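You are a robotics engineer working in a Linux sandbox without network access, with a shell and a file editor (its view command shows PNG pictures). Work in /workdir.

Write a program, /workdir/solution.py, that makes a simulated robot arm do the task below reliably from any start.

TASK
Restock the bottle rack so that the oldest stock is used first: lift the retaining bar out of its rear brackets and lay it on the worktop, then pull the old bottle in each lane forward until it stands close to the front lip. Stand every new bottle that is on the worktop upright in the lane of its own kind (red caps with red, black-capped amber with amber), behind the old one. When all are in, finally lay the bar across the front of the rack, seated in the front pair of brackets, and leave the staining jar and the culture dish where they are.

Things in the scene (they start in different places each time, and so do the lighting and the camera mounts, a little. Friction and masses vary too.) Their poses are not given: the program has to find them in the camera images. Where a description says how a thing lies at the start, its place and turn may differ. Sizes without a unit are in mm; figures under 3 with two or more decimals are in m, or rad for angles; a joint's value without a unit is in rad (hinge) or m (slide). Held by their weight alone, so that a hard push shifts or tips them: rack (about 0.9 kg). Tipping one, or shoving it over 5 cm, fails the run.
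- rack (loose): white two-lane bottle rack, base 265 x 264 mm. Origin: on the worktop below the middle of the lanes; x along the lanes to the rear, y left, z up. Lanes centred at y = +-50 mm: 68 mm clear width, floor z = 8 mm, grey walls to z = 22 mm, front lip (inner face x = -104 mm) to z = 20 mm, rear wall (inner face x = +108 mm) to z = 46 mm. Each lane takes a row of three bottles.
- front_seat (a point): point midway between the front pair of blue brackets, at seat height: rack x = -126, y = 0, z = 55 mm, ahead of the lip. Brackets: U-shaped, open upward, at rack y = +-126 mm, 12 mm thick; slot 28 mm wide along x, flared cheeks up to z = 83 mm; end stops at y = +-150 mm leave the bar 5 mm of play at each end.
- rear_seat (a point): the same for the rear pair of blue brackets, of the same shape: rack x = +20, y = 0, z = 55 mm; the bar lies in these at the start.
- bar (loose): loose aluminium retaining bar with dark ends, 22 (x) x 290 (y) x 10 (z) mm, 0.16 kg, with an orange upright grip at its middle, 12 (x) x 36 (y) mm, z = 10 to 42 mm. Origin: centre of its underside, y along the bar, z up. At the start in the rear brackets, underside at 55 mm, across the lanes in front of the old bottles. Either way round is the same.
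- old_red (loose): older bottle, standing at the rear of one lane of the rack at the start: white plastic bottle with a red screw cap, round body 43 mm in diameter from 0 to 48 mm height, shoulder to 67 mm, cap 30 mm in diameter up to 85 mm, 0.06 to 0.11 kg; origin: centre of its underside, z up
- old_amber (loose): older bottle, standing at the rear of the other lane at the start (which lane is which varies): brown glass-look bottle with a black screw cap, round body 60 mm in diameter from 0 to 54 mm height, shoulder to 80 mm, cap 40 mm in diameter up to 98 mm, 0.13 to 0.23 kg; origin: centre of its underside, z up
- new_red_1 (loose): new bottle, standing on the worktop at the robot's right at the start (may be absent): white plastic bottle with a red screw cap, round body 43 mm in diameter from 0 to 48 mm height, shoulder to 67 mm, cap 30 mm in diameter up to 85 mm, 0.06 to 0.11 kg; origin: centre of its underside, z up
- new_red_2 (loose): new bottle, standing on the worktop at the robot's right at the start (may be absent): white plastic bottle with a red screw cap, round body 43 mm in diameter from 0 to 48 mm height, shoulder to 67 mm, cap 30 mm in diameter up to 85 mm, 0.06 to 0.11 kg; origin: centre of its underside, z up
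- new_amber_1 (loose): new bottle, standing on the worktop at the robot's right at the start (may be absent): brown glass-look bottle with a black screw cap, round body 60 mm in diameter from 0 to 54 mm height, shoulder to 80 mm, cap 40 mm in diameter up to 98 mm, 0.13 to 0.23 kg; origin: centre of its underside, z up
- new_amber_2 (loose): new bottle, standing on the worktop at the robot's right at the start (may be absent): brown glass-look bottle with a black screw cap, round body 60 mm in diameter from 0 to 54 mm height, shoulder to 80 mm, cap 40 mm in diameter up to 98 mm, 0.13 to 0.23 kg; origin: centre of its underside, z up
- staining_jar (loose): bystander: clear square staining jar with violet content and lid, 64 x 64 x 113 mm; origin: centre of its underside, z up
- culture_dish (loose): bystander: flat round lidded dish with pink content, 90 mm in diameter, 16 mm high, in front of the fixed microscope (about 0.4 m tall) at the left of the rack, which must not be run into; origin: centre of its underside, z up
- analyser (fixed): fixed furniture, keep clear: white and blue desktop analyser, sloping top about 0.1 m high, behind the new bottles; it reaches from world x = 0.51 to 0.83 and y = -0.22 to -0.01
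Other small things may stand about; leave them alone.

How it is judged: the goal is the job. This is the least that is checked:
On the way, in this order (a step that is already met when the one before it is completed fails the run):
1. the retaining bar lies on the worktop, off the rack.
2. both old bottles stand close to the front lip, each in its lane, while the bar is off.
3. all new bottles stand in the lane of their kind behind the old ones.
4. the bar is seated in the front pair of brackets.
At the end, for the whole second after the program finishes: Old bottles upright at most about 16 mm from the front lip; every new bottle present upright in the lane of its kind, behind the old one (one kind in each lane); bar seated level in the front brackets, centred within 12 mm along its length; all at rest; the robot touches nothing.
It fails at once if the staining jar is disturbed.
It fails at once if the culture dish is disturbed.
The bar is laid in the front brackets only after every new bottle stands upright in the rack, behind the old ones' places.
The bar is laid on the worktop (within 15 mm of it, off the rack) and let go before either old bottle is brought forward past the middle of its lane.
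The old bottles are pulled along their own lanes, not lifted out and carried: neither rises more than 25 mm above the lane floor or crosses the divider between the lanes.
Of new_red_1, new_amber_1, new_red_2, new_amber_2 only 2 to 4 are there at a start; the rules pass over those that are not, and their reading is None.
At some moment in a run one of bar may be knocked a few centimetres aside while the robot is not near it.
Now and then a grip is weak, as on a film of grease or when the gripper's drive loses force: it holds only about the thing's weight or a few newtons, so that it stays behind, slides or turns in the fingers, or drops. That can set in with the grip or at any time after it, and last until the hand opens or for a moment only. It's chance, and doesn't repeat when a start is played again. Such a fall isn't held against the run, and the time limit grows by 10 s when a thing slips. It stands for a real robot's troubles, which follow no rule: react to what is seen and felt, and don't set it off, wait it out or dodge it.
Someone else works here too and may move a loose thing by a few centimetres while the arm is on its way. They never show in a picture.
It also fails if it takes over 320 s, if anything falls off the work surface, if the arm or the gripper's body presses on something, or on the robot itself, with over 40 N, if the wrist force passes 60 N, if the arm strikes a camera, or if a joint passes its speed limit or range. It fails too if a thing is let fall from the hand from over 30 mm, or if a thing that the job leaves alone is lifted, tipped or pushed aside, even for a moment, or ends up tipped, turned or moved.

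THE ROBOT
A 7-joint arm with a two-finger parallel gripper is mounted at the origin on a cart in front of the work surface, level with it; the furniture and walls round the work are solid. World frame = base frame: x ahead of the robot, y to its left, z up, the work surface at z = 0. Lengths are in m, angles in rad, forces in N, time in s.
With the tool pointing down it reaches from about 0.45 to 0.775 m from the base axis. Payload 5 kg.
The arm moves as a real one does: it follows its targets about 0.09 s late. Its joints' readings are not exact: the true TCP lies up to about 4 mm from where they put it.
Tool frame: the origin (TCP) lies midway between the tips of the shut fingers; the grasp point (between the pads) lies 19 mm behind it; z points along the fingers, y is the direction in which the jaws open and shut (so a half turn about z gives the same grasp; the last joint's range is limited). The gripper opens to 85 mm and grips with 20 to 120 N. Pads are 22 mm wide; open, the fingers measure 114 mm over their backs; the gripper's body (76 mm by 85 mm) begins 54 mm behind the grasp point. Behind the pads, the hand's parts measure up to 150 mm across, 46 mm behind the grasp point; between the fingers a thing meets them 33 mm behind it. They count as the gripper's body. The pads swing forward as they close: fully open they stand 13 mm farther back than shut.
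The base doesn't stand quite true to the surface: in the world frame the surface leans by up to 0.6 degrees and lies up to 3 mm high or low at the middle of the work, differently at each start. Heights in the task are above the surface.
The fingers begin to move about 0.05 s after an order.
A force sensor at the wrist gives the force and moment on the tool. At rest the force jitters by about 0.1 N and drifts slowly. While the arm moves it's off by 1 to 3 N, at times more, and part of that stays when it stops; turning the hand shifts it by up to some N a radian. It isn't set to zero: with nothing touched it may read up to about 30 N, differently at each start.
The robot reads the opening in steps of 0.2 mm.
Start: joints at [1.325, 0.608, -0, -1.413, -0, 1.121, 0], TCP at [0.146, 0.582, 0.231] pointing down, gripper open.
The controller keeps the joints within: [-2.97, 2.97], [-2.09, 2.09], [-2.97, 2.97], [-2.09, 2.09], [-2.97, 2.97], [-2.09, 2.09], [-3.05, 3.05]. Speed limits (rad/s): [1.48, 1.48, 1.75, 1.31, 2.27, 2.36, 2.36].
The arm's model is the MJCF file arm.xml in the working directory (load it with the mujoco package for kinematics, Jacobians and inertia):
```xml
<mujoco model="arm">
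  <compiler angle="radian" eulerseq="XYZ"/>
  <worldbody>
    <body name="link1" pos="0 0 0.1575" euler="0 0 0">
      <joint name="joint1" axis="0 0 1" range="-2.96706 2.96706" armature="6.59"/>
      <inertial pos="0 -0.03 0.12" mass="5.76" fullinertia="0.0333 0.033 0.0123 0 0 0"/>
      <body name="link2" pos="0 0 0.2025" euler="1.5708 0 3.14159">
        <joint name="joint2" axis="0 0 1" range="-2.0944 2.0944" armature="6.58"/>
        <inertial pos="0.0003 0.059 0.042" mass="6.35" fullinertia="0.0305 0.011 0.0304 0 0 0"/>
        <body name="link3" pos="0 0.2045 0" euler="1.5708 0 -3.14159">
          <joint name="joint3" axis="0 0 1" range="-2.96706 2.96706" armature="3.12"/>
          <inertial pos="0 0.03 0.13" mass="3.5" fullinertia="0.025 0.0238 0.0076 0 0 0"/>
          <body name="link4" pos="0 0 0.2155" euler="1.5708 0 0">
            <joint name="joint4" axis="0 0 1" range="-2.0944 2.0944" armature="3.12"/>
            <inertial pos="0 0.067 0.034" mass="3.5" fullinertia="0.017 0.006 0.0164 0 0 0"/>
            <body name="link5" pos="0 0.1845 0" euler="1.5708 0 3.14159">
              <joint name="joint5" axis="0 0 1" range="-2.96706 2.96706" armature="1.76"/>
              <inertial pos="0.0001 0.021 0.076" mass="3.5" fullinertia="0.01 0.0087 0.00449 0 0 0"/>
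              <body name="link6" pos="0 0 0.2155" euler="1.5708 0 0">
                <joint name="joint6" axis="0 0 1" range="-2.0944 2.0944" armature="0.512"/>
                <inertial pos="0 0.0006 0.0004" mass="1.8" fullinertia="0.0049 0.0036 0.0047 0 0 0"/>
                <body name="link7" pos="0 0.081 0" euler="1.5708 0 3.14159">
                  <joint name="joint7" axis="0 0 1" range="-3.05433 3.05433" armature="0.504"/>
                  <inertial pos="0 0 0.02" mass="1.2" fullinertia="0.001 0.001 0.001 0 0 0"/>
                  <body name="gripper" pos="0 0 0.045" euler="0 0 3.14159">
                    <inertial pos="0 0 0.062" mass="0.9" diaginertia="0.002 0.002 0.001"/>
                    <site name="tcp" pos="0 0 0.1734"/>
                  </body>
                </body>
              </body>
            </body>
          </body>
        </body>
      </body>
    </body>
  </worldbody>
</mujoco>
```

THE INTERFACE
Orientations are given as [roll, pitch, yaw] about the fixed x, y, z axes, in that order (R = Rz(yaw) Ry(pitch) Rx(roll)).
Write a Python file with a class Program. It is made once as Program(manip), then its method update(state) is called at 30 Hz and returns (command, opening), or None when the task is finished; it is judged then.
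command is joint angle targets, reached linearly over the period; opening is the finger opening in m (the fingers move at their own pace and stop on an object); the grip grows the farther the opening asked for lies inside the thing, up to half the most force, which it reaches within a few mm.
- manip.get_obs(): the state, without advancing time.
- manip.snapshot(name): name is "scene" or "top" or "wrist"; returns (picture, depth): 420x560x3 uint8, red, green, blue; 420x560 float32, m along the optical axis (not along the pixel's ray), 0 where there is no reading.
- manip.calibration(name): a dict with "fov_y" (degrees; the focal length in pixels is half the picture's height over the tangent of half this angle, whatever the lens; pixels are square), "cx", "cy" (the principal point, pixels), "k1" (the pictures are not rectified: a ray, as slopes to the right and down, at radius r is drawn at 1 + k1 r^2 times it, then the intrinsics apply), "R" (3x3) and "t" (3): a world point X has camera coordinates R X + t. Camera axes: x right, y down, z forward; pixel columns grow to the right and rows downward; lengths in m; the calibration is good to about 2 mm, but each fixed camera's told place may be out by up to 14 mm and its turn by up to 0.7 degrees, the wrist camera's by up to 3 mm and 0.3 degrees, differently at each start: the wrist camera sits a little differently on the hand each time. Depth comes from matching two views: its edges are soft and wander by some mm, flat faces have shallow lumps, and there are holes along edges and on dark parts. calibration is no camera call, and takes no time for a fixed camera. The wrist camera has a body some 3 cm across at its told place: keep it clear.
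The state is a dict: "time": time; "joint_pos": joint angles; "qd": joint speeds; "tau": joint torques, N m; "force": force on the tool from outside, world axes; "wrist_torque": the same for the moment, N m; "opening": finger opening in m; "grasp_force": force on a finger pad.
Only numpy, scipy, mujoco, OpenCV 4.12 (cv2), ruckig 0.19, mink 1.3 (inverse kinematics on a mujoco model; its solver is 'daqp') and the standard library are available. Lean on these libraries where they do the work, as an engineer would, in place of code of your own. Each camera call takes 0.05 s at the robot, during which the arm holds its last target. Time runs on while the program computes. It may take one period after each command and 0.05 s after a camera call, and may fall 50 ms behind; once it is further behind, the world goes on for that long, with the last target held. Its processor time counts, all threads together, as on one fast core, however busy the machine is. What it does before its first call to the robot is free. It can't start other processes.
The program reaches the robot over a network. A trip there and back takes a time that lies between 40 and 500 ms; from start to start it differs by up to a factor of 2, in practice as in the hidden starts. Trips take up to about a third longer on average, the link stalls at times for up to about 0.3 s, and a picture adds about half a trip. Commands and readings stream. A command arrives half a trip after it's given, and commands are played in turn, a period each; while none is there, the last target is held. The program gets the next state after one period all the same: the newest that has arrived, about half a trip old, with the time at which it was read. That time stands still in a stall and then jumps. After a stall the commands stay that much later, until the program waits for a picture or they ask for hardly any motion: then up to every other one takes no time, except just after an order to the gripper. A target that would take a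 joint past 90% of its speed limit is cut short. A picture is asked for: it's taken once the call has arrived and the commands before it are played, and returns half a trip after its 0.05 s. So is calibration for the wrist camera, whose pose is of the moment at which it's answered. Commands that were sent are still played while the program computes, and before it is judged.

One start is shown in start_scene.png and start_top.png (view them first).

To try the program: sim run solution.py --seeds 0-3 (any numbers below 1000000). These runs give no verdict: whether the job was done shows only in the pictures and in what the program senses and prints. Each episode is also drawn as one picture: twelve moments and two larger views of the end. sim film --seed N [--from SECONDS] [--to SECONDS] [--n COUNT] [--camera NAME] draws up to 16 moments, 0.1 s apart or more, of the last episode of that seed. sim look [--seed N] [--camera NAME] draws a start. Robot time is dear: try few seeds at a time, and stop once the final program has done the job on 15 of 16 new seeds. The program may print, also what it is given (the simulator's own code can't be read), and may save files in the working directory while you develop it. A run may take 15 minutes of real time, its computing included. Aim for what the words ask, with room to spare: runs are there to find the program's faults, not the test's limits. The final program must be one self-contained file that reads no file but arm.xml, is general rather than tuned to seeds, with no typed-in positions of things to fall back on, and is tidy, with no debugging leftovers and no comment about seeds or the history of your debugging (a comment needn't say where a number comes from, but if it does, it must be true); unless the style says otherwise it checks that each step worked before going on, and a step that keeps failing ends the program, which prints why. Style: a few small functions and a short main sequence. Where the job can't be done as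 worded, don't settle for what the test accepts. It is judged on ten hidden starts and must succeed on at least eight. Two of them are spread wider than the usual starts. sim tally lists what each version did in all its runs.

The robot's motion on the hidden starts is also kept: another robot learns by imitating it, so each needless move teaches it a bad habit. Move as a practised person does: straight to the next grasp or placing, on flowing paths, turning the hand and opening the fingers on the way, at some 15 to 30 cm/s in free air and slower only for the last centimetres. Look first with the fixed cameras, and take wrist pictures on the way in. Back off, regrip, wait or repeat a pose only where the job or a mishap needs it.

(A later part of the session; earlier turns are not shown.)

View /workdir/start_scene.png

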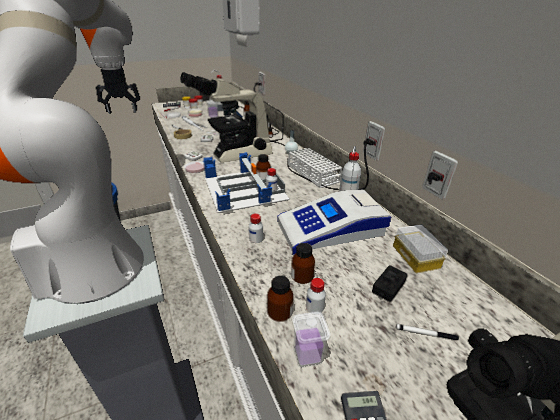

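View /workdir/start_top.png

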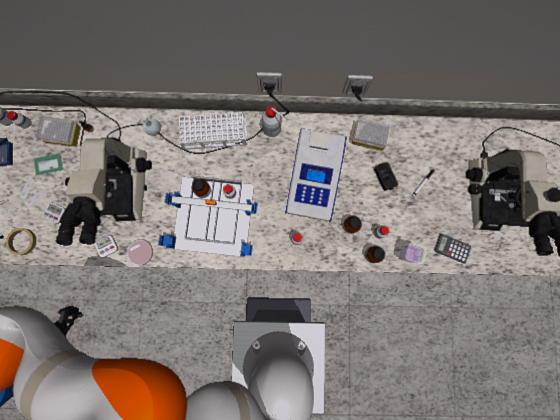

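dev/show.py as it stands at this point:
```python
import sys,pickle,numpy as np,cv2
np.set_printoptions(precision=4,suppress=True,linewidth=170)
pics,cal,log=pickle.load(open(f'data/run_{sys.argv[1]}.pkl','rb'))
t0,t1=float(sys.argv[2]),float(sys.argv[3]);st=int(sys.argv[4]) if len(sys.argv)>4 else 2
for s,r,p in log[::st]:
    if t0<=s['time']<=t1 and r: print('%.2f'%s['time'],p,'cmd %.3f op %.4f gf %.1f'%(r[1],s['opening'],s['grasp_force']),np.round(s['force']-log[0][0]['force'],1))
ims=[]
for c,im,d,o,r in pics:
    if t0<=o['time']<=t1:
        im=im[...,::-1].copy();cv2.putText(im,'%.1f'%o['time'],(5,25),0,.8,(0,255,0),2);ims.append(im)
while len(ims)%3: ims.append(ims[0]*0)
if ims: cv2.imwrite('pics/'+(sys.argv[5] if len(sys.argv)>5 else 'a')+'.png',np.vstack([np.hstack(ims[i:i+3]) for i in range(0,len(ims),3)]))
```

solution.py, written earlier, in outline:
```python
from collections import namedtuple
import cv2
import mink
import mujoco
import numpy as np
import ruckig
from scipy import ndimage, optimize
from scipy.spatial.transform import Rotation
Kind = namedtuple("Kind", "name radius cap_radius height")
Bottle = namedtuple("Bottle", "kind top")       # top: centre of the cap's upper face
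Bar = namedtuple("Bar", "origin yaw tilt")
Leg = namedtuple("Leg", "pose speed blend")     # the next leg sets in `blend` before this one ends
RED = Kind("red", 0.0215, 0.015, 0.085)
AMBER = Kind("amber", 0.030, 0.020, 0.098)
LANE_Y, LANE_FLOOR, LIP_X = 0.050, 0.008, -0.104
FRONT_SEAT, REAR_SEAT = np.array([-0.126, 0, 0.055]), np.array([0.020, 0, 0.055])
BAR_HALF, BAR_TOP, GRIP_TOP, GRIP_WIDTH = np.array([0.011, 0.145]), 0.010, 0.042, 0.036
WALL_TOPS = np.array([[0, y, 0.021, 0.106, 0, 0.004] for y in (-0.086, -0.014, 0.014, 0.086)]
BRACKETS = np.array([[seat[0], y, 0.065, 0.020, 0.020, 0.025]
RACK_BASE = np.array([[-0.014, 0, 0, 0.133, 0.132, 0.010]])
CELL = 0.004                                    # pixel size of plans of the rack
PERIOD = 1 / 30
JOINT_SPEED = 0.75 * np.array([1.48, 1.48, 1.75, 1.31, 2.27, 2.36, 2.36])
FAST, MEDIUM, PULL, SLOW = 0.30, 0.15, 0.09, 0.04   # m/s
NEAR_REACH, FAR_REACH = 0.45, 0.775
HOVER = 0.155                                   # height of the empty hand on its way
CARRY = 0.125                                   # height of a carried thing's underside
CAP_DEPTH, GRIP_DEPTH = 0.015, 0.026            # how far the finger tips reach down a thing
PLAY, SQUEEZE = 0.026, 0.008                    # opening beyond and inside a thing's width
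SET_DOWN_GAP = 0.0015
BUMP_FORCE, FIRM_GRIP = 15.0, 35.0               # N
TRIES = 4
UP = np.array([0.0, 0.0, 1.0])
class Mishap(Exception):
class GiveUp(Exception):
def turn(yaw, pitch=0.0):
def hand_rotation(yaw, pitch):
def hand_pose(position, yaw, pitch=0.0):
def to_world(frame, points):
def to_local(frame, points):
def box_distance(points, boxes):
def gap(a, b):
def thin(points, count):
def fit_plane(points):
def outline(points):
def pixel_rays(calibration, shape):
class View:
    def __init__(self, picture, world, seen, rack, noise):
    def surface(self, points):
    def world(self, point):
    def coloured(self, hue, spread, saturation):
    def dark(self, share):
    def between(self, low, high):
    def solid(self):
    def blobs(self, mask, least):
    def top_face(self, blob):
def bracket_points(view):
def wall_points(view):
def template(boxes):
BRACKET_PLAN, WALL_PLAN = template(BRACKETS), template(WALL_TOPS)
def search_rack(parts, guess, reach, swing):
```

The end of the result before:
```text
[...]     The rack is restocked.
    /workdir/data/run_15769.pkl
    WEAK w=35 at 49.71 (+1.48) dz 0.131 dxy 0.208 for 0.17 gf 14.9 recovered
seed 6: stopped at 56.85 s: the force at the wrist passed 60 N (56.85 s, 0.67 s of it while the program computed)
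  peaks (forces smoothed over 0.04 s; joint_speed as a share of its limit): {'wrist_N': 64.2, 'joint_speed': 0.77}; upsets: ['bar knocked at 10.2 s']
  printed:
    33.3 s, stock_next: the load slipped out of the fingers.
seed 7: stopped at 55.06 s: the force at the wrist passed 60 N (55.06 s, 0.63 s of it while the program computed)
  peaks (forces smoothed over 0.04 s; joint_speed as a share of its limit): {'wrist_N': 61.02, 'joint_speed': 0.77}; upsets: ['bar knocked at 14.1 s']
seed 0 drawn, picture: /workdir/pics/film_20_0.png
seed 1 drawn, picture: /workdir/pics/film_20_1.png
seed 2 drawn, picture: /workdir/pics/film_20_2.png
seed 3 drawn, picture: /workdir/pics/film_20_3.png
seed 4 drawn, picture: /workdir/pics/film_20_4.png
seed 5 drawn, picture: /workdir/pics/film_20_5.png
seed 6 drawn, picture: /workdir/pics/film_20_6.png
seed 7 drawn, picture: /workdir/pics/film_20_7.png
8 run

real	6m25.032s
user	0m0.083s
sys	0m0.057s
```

```bash
cd /workdir; python dev/show.py 15769 49.3 58 3 a; python dev/show.py 19457 42 48 3 b
```

View /workdir/pics/a.png

View /workdir/pics/film_20_0.png

```text
49.35 [ 0.5839 -0.3025  0.141  -0.1794  0.    ] cmd 0.028 op 0.0349 gf 59.9 [ 1.9 -3.2  0. ]
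49.46 [ 0.5768 -0.2733  0.141  -0.1728  0.    ] cmd 0.028 op 0.0349 gf 59.9 [ 3.1 -2.1 -0.6]
49.51 [ 0.5697 -0.2442  0.141  -0.1661  0.    ] cmd 0.028 op 0.0349 gf 59.9 [ 1.9 -2.3 -1.4]
49.61 [ 0.5625 -0.2151  0.141  -0.1594  0.    ] cmd 0.028 op 0.0349 gf 59.9 [ 2.6 -0.3 -1.5]
49.74 [ 0.5554 -0.1859  0.141  -0.1528  0.    ] cmd 0.028 op 0.0357 gf 18.1 [ 0.4  0.1 -0.5]
49.83 [ 0.5482 -0.1568  0.141  -0.1461  0.    ] cmd 0.028 op 0.0357 gf 13.5 [ 1.3  0.2 -0.6]
49.94 [ 0.5411 -0.1277  0.141  -0.1395  0.    ] cmd 0.028 op 0.0346 gf 64.1 [ 2.9 -2.3 -1.9]
50.06 [ 0.5339 -0.0985  0.141  -0.1328  0.    ] cmd 0.028 op 0.0346 gf 64.1 [ 1.7  1.4 -0.2]
50.14 [ 0.5268 -0.0694  0.141  -0.1262  0.    ] cmd 0.028 op 0.0346 gf 64.1 [ 0.3  0.3 -2.4]
50.24 [ 0.5197 -0.0402  0.141  -0.1195  0.    ] cmd 0.028 op 0.0346 gf 64.1 [-0.1 -0.9 -2. ]
50.35 [ 0.5125 -0.0111  0.141  -0.1129  0.    ] cmd 0.028 op 0.0346 gf 64.1 [ 0.6  1.3 -0.8]
50.46 [ 0.5054  0.018   0.141  -0.1062  0.    ] cmd 0.028 op 0.0346 gf 64.1 [-0.3 -2.2 -2.3]
50.55 [ 0.4982  0.0472  0.141  -0.0996  0.    ] cmd 0.028 op 0.0346 gf 64.1 [ 2.   0.5 -3.2]
50.66 [ 0.4911  0.0763  0.141  -0.0929  0.    ] cmd 0.028 op 0.0346 gf 64.1 [-1.8  0.6 -0.9]
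50.76 [ 0.4839  0.1054  0.141  -0.0863  0.    ] cmd 0.028 op 0.0346 gf 64.1 [ 2.2 -1.1 -0.9]
50.83 [ 0.4768  0.1346  0.141  -0.0796  0.    ] cmd 0.028 op 0.0346 gf 64.1 [ 3.4 -0.   0.3]
50.95 [ 0.4697  0.1635  0.141  -0.073   0.    ] cmd 0.028 op 0.0346 gf 64.1 [ 1.8 -0.7 -2.1]
51.06 [ 0.4635  0.1887  0.141  -0.0673  0.    ] cmd 0.028 op 0.0346 gf 64.1 [ 0.  -2.7 -1.8]
51.16 [ 0.4593  0.2058  0.141  -0.0634  0.    ] cmd 0.028 op 0.0346 gf 64.1 [-0.2 -1.6 -1.3]
51.26 [ 0.4573  0.2141  0.141  -0.0614  0.    ] cmd 0.028 op 0.0346 gf 64.1 [-2.  -0.2  0. ]
51.34 [ 0.4569  0.2158  0.141  -0.0611  0.    ] cmd 0.028 op 0.0346 gf 64.1 [ 0.   2.5 -2. ]
51.89 [ 0.4566  0.2158  0.1407 -0.0607  0.    ] cmd 0.028 op 0.0346 gf 64.1 [ 1.1 -0.6 -1.5]
51.98 [ 0.4548  0.2159  0.1364 -0.0588  0.    ] cmd 0.028 op 0.0346 gf 64.1 [ 1.  -0.7 -1.5]
52.12 [ 0.4545  0.2159  0.1242 -0.0585  0.    ] cmd 0.028 op 0.0346 gf 64.1 [ 1.  -0.5 -1.4]
52.23 [ 0.4545  0.2159  0.1082 -0.0585  0.    ] cmd 0.028 op 0.0346 gf 64.1 [ 1.2 -0.8 -1. ]
52.31 [ 0.4545  0.2159  0.0943 -0.0585  0.    ] cmd 0.028 op 0.0346 gf 64.1 [ 1.5 -0.3 -1.2]
52.41 [ 0.4545  0.2159  0.0875 -0.0585  0.    ] cmd 0.028 op 0.0346 gf 64.1 [1.  0.5 0.3]
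52.48 [ 0.4545  0.2159  0.0837 -0.0585  0.    ] cmd 0.028 op 0.0346 gf 64.1 [ 1.  -1.1 -0.6]
52.58 [ 0.4545  0.2159  0.0797 -0.0585  0.    ] cmd 0.028 op 0.0346 gf 64.1 [ 0.6 -1.7 -3.4]
52.70 [ 0.4545  0.2159  0.0775 -0.0585  0.    ] cmd 0.028 op 0.0346 gf 70.4 [ 3.8 -5.6 42.6]
52.82 [ 0.4545  0.2159  0.0798 -0.0585  0.    ] cmd 0.028 op 0.0346 gf 64.9 [ 5.2 -0.8 -0.4]
52.88 [ 0.4545  0.2159  0.0896 -0.0585  0.    ] cmd 0.028 op 0.0346 gf 64.9 [ 6.3 -0.3 -0.3]
53.00 [ 0.4545  0.2159  0.1072 -0.0585  0.    ] cmd 0.028 op 0.0346 gf 64.9 [ 5.5 -0.9 -2.2]
53.10 [ 0.4545  0.2159  0.1274 -0.0585  0.    ] cmd 0.028 op 0.0346 gf 64.6 [ 5.2 -0.8 -3.7]
53.23 [ 0.4545  0.2159  0.1444 -0.0585  0.    ] cmd 0.028 op 0.0346 gf 64.6 [ 4.6 -0.9 -3.6]
53.30 [ 0.4545  0.2159  0.1532 -0.0585  0.    ] cmd 0.028 op 0.0346 gf 64.7 [ 0.8 -0.9 -2.4]
53.38 [ 0.4545  0.2159  0.155  -0.0585  0.    ] cmd 0.028 op 0.0346 gf 64.7 [ 0.6 -1.7 -0.5]
53.52 [ 0.4546  0.2159  0.1547 -0.0586  0.    ] cmd 0.028 op 0.0346 gf 64.7 [ 0.1 -1.2 -0.3]
53.62 [ 0.4551  0.2158  0.1509 -0.0597  0.    ] cmd 0.028 op 0.0346 gf 64.7 [0.6 0.1 0.8]
53.72 [ 0.4559  0.2158  0.1445 -0.0614  0.    ] cmd 0.028 op 0.0346 gf 64.7 [ 0.9 -0.6 -0.9]
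53.82 [ 0.4563  0.2158  0.1412 -0.0623  0.    ] cmd 0.028 op 0.0346 gf 64.7 [ 0.9 -0.7 -0.8]
53.92 [ 0.4563  0.2158  0.141  -0.0623  0.    ] cmd 0.028 op 0.0346 gf 64.7 [ 0.7 -1.1 -0.8]
54.67 [ 0.4548  0.2155  0.1386 -0.0609  0.    ] cmd 0.028 op 0.0346 gf 64.7 [ 1.  -0.5 -1.3]
54.77 [ 0.454   0.2154  0.129  -0.0602  0.    ] cmd 0.028 op 0.0346 gf 64.7 [ 1.  -0.5 -1.3]
54.83 [ 0.454   0.2154  0.1136 -0.0602  0.    ] cmd 0.028 op 0.0346 gf 64.7 [ 1.1 -0.5 -1.1]
54.84 [ 0.454   0.2154  0.0983 -0.0602  0.    ] cmd 0.028 op 0.0346 gf 64.7 [ 1.  -0.4 -1. ]
55.08 [ 0.454   0.2154  0.0888 -0.0602  0.    ] cmd 0.028 op 0.0346 gf 64.7 [ 1.  -0.2 -2.4]
55.17 [ 0.454   0.2154  0.0849 -0.0602  0.    ] cmd 0.028 op 0.0346 gf 64.7 [ 0.9 -1.   1.6]
55.27 [ 0.454   0.2154  0.0809 -0.0602  0.    ] cmd 0.028 op 0.0346 gf 64.7 [ 1.1 -1.1 -1.4]
55.38 [ 0.454   0.2154  0.0773 -0.0602  0.    ] cmd 0.028 op 0.0346 gf 64.7 [ 1.9 -0.9 -3.2]
55.47 [ 0.454   0.2154  0.0767 -0.0602  0.    ] cmd 0.028 op 0.0346 gf 70.7 [ 4.6 -4.7 40.6]
55.58 [ 0.454   0.2154  0.079  -0.0602  0.    ] cmd 0.028 op 0.0346 gf 65.6 [ 5.2 -1.7 -0.2]
55.65 [ 0.454   0.2154  0.0888 -0.0602  0.    ] cmd 0.028 op 0.0346 gf 65.6 [ 5.7 -1.5  0.1]
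55.74 [ 0.454   0.2154  0.1064 -0.0602  0.    ] cmd 0.028 op 0.0346 gf 65.6 [ 5.6 -0.9 -1. ]
55.88 [ 0.454   0.2154  0.1268 -0.0602  0.    ] cmd 0.028 op 0.0346 gf 65.5 [ 6.1 -0.7 -2.1]
55.98 [ 0.454   0.2154  0.1439 -0.0602  0.    ] cmd 0.028 op 0.0346 gf 65.3 [ 5.2 -0.7 -3.6]
56.04 [ 0.454   0.2154  0.153  -0.0602  0.    ] cmd 0.028 op 0.0346 gf 65.3 [ 5.7 -1.5 -3.7]
56.15 [ 0.454   0.2154  0.155  -0.0602  0.    ] cmd 0.028 op 0.0346 gf 65.5 [ 1.  -1.3 -2.1]
56.25 [ 0.454   0.2154  0.1547 -0.0602  0.    ] cmd 0.028 op 0.0346 gf 65.5 [ 0.9  0.9 -1.2]
56.32 [ 0.4545  0.2153  0.1509 -0.0608  0.    ] cmd 0.028 op 0.0346 gf 65.5 [ 0.5 -0.6 -0.6]
56.43 [ 0.4553  0.2153  0.1445 -0.0617  0.    ] cmd 0.028 op 0.0346 gf 65.5 [ 1.  -0.7  0.3]
56.57 [ 0.4556  0.2152  0.1412 -0.0622  0.    ] cmd 0.028 op 0.0346 gf 65.5 [ 0.9 -0.8 -0.7]
56.67 [ 0.4556  0.2152  0.141  -0.0621  0.    ] cmd 0.028 op 0.0346 gf 65.5 [ 0.6 -0.1 -0.4]
57.23 [ 0.4543  0.2151  0.1386 -0.0592  0.    ] cmd 0.028 op 0.0346 gf 65.5 [ 0.9 -0.4 -1.3]
57.34 [ 0.4538  0.215   0.129  -0.058   0.    ] cmd 0.028 op 0.0346 gf 65.5 [ 1.  -0.6 -1.4]
57.39 [ 0.4538  0.215   0.1134 -0.058   0.    ] cmd 0.028 op 0.0346 gf 65.5 [ 1.1 -0.6 -1.4]
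57.54 [ 0.4538  0.215   0.0978 -0.058   0.    ] cmd 0.028 op 0.0346 gf 65.5 [ 1.  -0.4  0.2]
57.63 [ 0.4538  0.215   0.088  -0.058   0.    ] cmd 0.028 op 0.0346 gf 65.5 [ 0.2 -0.4 -0.1]
57.73 [ 0.4538  0.215   0.0839 -0.058   0.    ] cmd 0.028 op 0.0346 gf 65.5 [-0.5 -0.5  0.4]
57.81 [ 0.4538  0.215   0.0799 -0.058   0.    ] cmd 0.028 op 0.0346 gf 65.5 [ 1.1 -0.1 -2. ]
57.93 [ 0.4538  0.215   0.0763 -0.058   0.    ] cmd 0.028 op 0.0346 gf 66.7 [ 0.1 -2.3  3.7]
42.02 [ 0.4089  0.2373  0.0247 -0.1186  0.    ] cmd 0.028 op 0.0349 gf 58.9 [-0.7  0.7 11.9]
42.11 [ 0.4089  0.2373  0.0404 -0.1186  0.    ] cmd 0.028 op 0.0349 gf 58.8 [-0.3  0.9 10. ]
42.22 [ 0.4089  0.2373  0.0643 -0.1186  0.    ] cmd 0.028 op 0.0349 gf 59.8 [ 0.4  1.1 -2.9]
42.33 [ 0.4089  0.2373  0.0914 -0.1186  0.    ] cmd 0.028 op 0.0349 gf 59.8 [ 0.4  2.1 -3.1]
42.42 [ 0.4089  0.2373  0.1157 -0.1186  0.    ] cmd 0.028 op 0.0349 gf 59.8 [ 0.2  1.9 -4.4]
42.49 [ 0.4103  0.2363  0.1322 -0.1185  0.    ] cmd 0.028 op 0.0349 gf 59.8 [ 0.1  2.3 -3.5]
42.62 [ 0.4173  0.2313  0.1397 -0.1183  0.    ] cmd 0.028 op 0.0349 gf 59.8 [-0.2 -0.4 -0.4]
42.71 [ 0.4313  0.2215  0.141  -0.1178  0.    ] cmd 0.028 op 0.0349 gf 59.8 [1.  0.9 0. ]
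42.82 [ 0.4488  0.209   0.141  -0.1172  0.    ] cmd 0.028 op 0.0349 gf 59.8 [-0.3  1.2  0.5]
42.92 [ 0.4649  0.1976  0.141  -0.1166  0.    ] cmd 0.028 op 0.0349 gf 59.8 [-1.7  3.2 -0.1]
43.02 [ 0.4752  0.1903  0.141  -0.1162  0.    ] cmd 0.028 op 0.0349 gf 59.8 [-1.1  1.3 -1.5]
43.12 [ 0.4787  0.1878  0.141  -0.1161  0.    ] cmd 0.028 op 0.0349 gf 59.8 [ 1.2  1.8 -2.7]
43.23 [ 0.4789  0.1876  0.141  -0.1162  0.    ] cmd 0.028 op 0.0349 gf 59.8 [ 0.  -0.6 -2.4]
43.69 [ 0.4772  0.1877  0.1386 -0.1177  0.    ] cmd 0.028 op 0.0349 gf 59.8 [ 0.3  1.5 -1.5]
43.78 [ 0.4756  0.1878  0.129  -0.1192  0.    ] cmd 0.028 op 0.0349 gf 59.8 [ 0.4  1.6 -1.6]
43.87 [ 0.4755  0.1878  0.1132 -0.1192  0.    ] cmd 0.028 op 0.0349 gf 59.8 [ 0.8  1.3 -1.6]
43.97 [ 0.4755  0.1878  0.0971 -0.1192  0.    ] cmd 0.028 op 0.0349 gf 59.8 [ 1.   1.3 -0.1]
44.08 [ 0.4755  0.1878  0.0866 -0.1192  0.    ] cmd 0.028 op 0.0349 gf 59.8 [ 0.8  2.7 -1. ]
44.18 [ 0.4755  0.1878  0.0823 -0.1192  0.    ] cmd 0.028 op 0.0349 gf 59.8 [ 0.5 -0.1  0.2]
44.27 [ 0.4755  0.1878  0.0784 -0.1192  0.    ] cmd 0.028 op 0.0349 gf 59.8 [-0.4  1.2 -3. ]
44.38 [ 0.4755  0.1878  0.0746 -0.1192  0.    ] cmd 0.028 op 0.0349 gf 60.3 [ 2.5  2.7 -4.7]
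44.48 [ 0.4755  0.1878  0.0736 -0.1192  0.    ] cmd 0.028 op 0.0349 gf 61.0 [ 2.8  1.5 -1. ]
44.59 [ 0.4755  0.1878  0.0736 -0.1192  0.    ] cmd 0.062 op 0.0349 gf 61.0 [ 3.6  0.8 -0.6]
44.68 [ 0.4755  0.1878  0.0736 -0.1192  0.    ] cmd 0.062 op 0.0349 gf 61.0 [ 3.5  1.  -2.3]
44.79 [ 0.4755  0.1878  0.0737 -0.1192  0.    ] cmd 0.062 op 0.0445 gf 0.0 [ 0.4  1.4 -0.4]
45.16 [ 0.4755  0.1878  0.076  -0.1192  0.    ] cmd 0.062 op 0.0619 gf 0.0 [ 0.5  1.4 -0.1]
45.27 [ 0.4755  0.1878  0.0858 -0.1192  0.    ] cmd 0.062 op 0.0619 gf 0.0 [ 0.5  1.5 -0.1]
45.36 [ 0.4755  0.1878  0.1036 -0.1192  0.    ] cmd 0.062 op 0.0619 gf 0.0 [ 0.5  1.5 -0.4]
45.48 [ 0.4755  0.1878  0.1244 -0.1192  0.    ] cmd 0.062 op 0.0619 gf 0.0 [-0.   1.9 -2.1]
45.57 [ 0.4755  0.1878  0.1424 -0.1192  0.    ] cmd 0.062 op 0.0619 gf 0.0 [ 1.2  0.9 -3. ]
45.66 [ 0.4755  0.1878  0.1525 -0.1192  0.    ] cmd 0.062 op 0.0619 gf 0.0 [-0.7  1.  -0.8]
45.77 [ 0.4755  0.1878  0.155  -0.1192  0.    ] cmd 0.062 op 0.0619 gf 0.0 [0.3 1.2 0.1]
```

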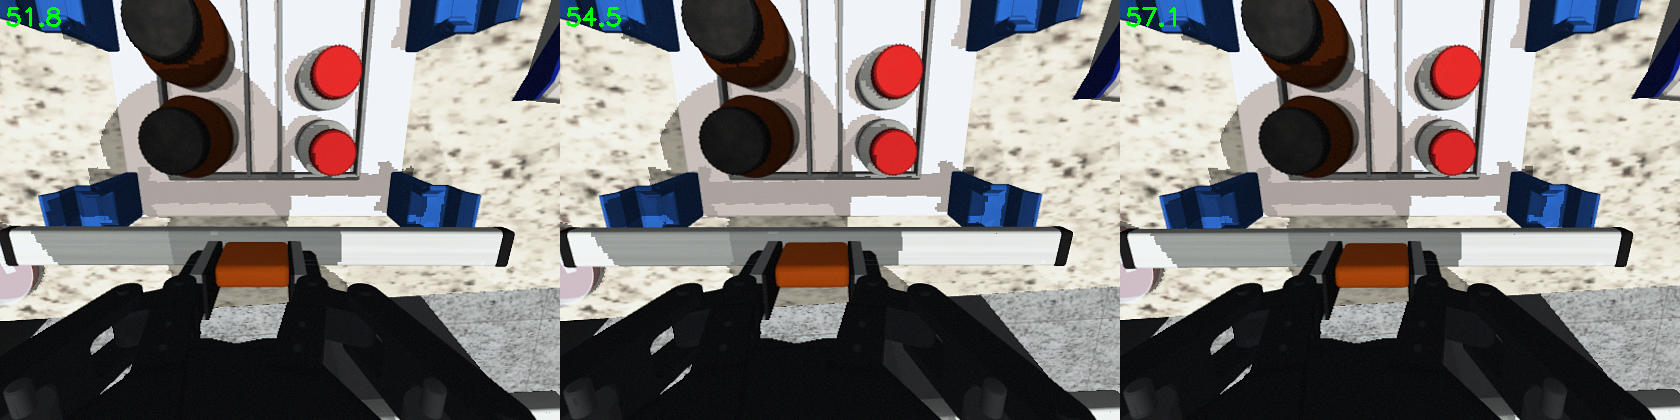

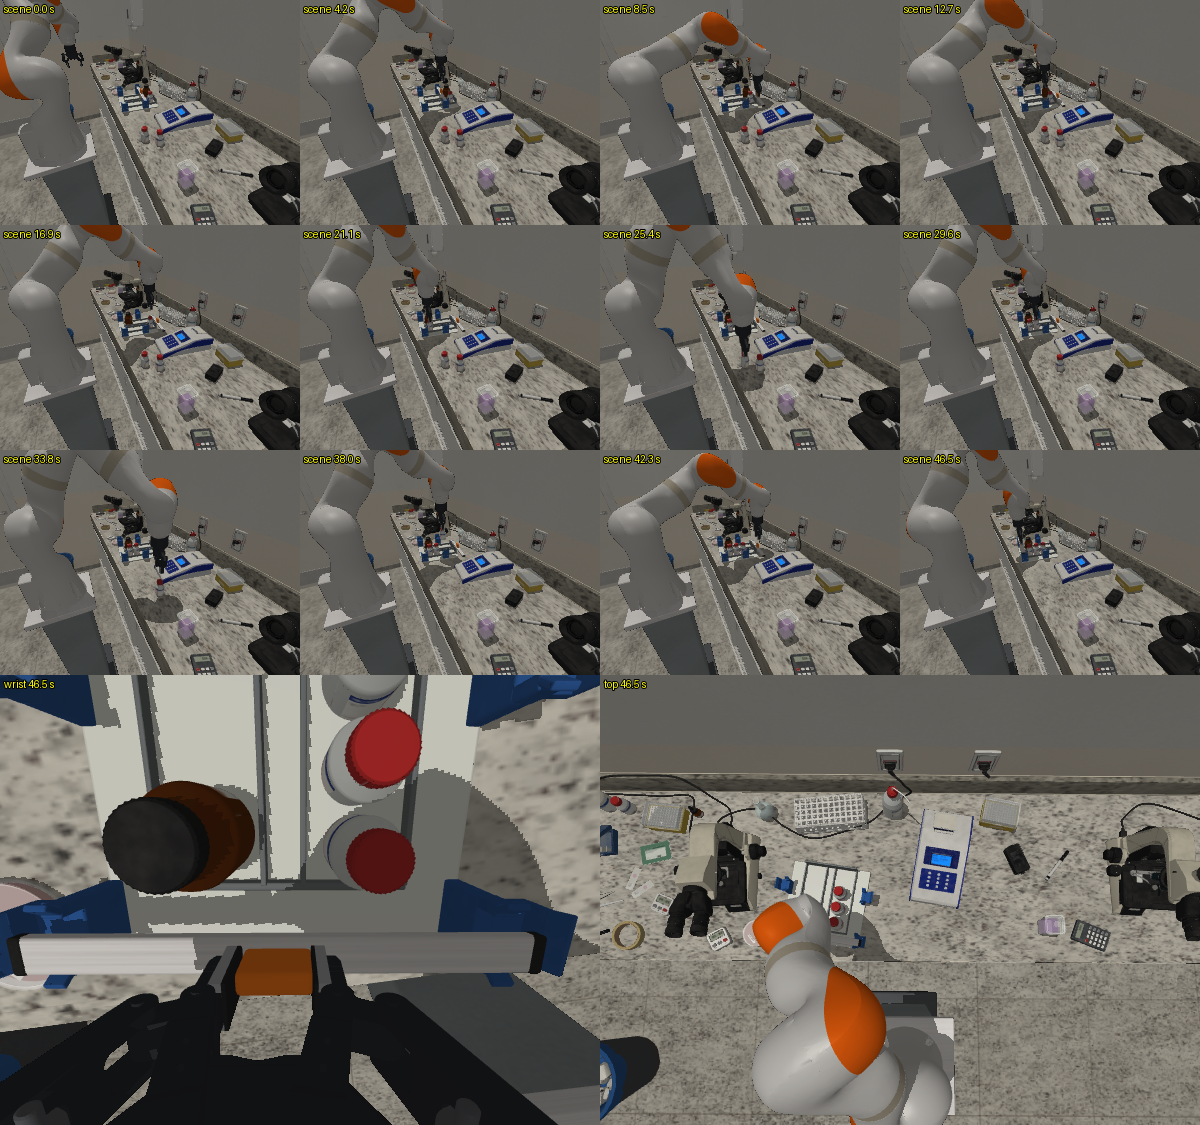

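```bash
cd /workdir; cat > dev/rp.py <<'E'
import sys,pickle,time,numpy as np,cv2
sys.path.insert(0,'.');import solution as S
np.set_printoptions(precision=4,suppress=True,linewidth=170)
class M:
    def __init__(s,name):
        s.pics,s.cal,s.log=pickle.load(open(f'data/run_{name}.pkl','rb'));s.i=0
        s.p=S.Program(s);s.i=1;s.p.survey()
    def get_obs(s): return s.pics[s.i][3]
    def snapshot(s,c): return s.pics[s.i][1:3]
    def calibration(s,c): return s.cal[c]
    def view(s,t):
        s.i=int(np.argmin([abs(p[3]['time']-t) for p in s.pics]));s.p.rack=s.pics[s.i][4]
        return s.p.robot.look_from_wrist(s.p.rack) if s.pics[s.i][0]=='wrist' else s.p.robot.look_from_top(s.p.rack)
def plot(a,b,col,lo,sc=8000,n=(480,640)):
    H=np.zeros(n+(3,),'u1');r=n[0]-1-((a-lo[0])*sc).astype(int);c=((b-lo[1])*sc).astype(int);ok=(r>=0)&(r<n[0]-1)&(c>=0)&(c<n[1]-1)
    H[n[0]-1::-int(sc/100)]=90;H[:,::int(sc/100)]=90
    k=cv2.applyColorMap(np.clip(col*255,0,255).astype('u1'),cv2.COLORMAP_TURBO)[:,0][ok]
    for i in(0,1):
        for j in (0,1): H[r[ok]+i,c[ok]+j]=k
    return H
E
cat > dev/v.py <<'E'
from rp import *
m=M(19457);print([round(p[3]['time'],1) for p in m.pics])
rows=[]
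L=[]
for p in m.pics[2:]:
    t=p[3]['time'];v=m.view(t)
    try: r=S.refine_rack(v,m.p.rack)
    except S.Mishap: continue
    b=S.find_bar(v,r)
    print(round(t,1),m.p.robot.tool()[0],r,b and (S.to_local(r,b.origin),round(b.yaw-r[2],4)),[S.to_local(r,x.top) for x in S.find_bottles(v)])
    if t<40 and t>8:
        l=S.to_local(r,v.points[v.coloured(108,7,100)&v.solid()]);L.append(l)
l=np.vstack(L);l[:,1]=abs(l[:,1]);l[:,0]=np.where(l[:,0]<-.05,l[:,0]+.126,l[:,0]-.02)
k=abs(l[:,1]-.126)<.004;a=plot(l[k,2],l[k,0],l[k,1]*0+.5,(.04,-.04))
k=abs(l[:,0])<.008;b=plot(l[k,2],l[k,1],l[k,1]*0+.5,(.04,.1))
rows.append(np.hstack([a,b]))
v=m.view(43.5);r=S.refine_rack(v,m.p.rack);l=S.to_local(r,v.points[v.seen]);k=(l[:,2]>.11)&(abs(l[:,1])<.14)
a=plot(l[k,2],l[k,0]+.126,abs(l[k,1])/.14,(.12,-.04))
v=m.view(45);l=S.to_local(r,v.points[v.seen]);k=(abs(l[:,1])<.132)&(l[:,0]<-.1)
b=plot(l[k,2],l[k,0]+.126,abs(l[k,1])/.14,(.04,-.04))
rows.append(np.hstack([a,b]))
cv2.imwrite('pics/a.png',np.vstack(rows))
E
python dev/v.py
```

View /workdir/pics/a.png

```text
[0.4, 0.6, 3.7, 7.5, 9.2, 11.6, 15.8, 17.7, 21.7, 23.8, 27.5, 29.3, 31.8, 36.4, 38.4, 40.2, 43.5, 45.1]
3.7 [0.62   0.1709 0.17  ] [ 0.6041  0.1721 -0.1189] (array([ 0.0226, -0.0005,  0.0547]), np.float64(-0.0019)) [array([0.075 , 0.0502, 0.0927]), array([ 0.0722, -0.049 ,  0.1058])]
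7.5 [0.4125 0.2375 0.141 ] [ 0.6017  0.1733 -0.1192] (array([-0.1941,  0.0412,  0.1237]), np.float64(0.0021)) []
9.2 [0.4111 0.2377 0.0188] [ 0.6075  0.1743 -0.104 ] (array([-0.2008,  0.0423, -0.0005]), np.float64(-0.015)) []
11.6 [0.6845 0.213  0.155 ] [ 0.6057  0.1719 -0.1177] None [array([0.074 , 0.0505, 0.0927]), array([ 0.0717, -0.0493,  0.1057])]
15.8 [0.5346 0.2307 0.0811] [ 0.6048  0.173  -0.119 ] None [array([-0.0764,  0.0495,  0.0928])]
17.7 [0.67   0.1148 0.155 ] [ 0.6052  0.1716 -0.1182] None [array([ 0.0724, -0.0494,  0.1057])]
21.7 [0.5308 0.13   0.0942] [ 0.6048  0.1724 -0.1137] None [array([-0.0769,  0.0509,  0.0927]), array([-0.0691, -0.05  ,  0.1058])]
23.8 [ 0.4261 -0.113   0.155 ] [ 0.6034  0.1733 -0.1151] None [array([-0.1347, -0.4148,  0.0847]), array([-0.1403, -0.305 ,  0.0977])]
27.5 [0.5983 0.122  0.2079] [ 0.6037  0.1732 -0.1183] None []
29.3 [0.5963 0.1237 0.0932] [ 0.604   0.1723 -0.1163] None [array([-0.0017, -0.0484,  0.1058])]
36.4 [0.5832 0.226  0.1949] [ 0.604   0.173  -0.1161] None [array([-0.0022, -0.048 ,  0.1058]), array([-0.0679, -0.0497,  0.1057])]
38.4 [0.582  0.2259 0.0798] [ 0.6054  0.1725 -0.1159] None [array([-0.0284,  0.0518,  0.0927]), array([-0.0027, -0.0488,  0.1057])]
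40.2 [0.4122 0.2372 0.155 ] [ 0.6014  0.1732 -0.1161] (array([-0.1986,  0.0414, -0.0003]), np.float64(-0.0025)) [array([-0.0756,  0.0497,  0.0927])]
43.5 [0.4788 0.1876 0.1409] [ 0.6038  0.1723 -0.1199] (array([-0.1226,  0.0002,  0.1239]), np.float64(0.0031)) [array([-0.0275,  0.0517,  0.0927]), array([-0.0758,  0.0495,  0.0927]), array([-0.0671, -0.0501,  0.1058])]
45.1 [0.4755 0.1878 0.0736] [ 0.6039  0.1729 -0.115 ] (array([-0.1258, -0.    ,  0.0546]), np.float64(-0.0028)) [array([-0.028 ,  0.0519,  0.0927]), array([-0.0765,  0.0502,  0.0927]), array([-0.0683, -0.0496,  0.1058])]
```

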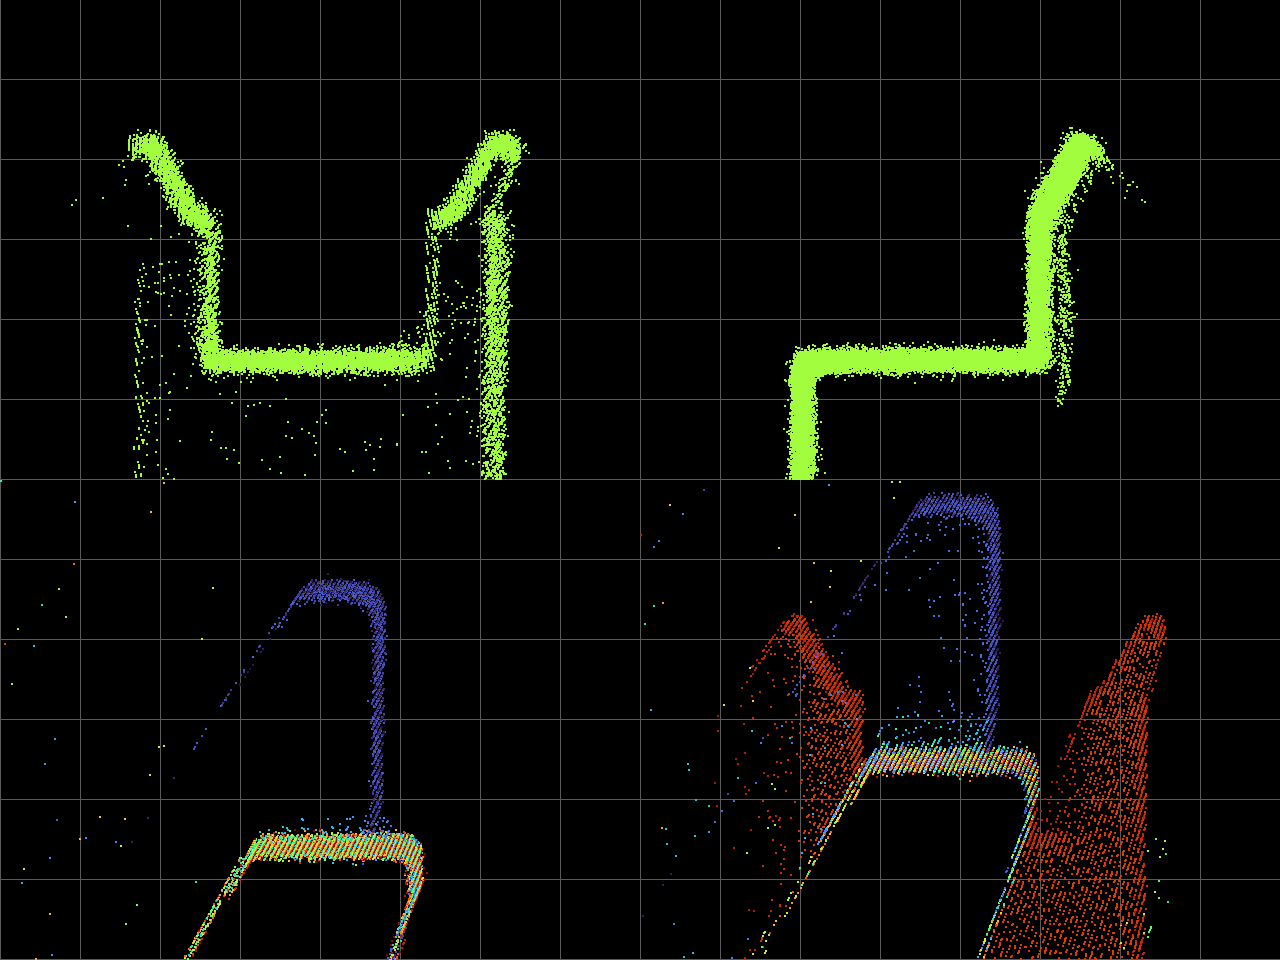

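```bash
cd /workdir; cat > dev/v.py <<'E'
from rp import *
m=M(19457)
L=[]
for t in (3.7,11.6,15.8,17.7,21.7,27.5,29.3,36.4,43.5):
    v=m.view(t);r=S.refine_rack(v,m.p.rack)
    L.append(S.to_local(r,v.points[v.solid()]))
l=np.vstack(L)
k=(abs(l[:,0]-.0)<.1)&(l[:,2]<.03)
a=plot(l[k,2],l[k,1],l[k,1]*0+.5,(0,-.1),sc=8000,n=(240,1600))
k=(abs(abs(l[:,1])-.02)<.005)|(abs(l[:,1])<.008)
b=np.hstack([plot(l[k,2],l[k,0],l[k,1]*0+.5,(0,-.16),sc=8000,n=(480,800)),plot(l[k,2],l[k,0],l[k,1]*0+.5,(0,.06),sc=8000,n=(480,800))])
k=(l[:,2]>.012)&(l[:,2]<.072)
c=np.hstack([plot(abs(l[k,1]),l[k,0],l[k,2]/.08,(.08,-.17),n=(640,800)),plot(abs(l[k,1]),l[k,0],l[k,2]/.08,(.08,-.03),n=(640,800))])
cv2.imwrite('pics/a.png',np.vstack([a,b,c]))
E
python dev/v.py
```

View /workdir/pics/a.png

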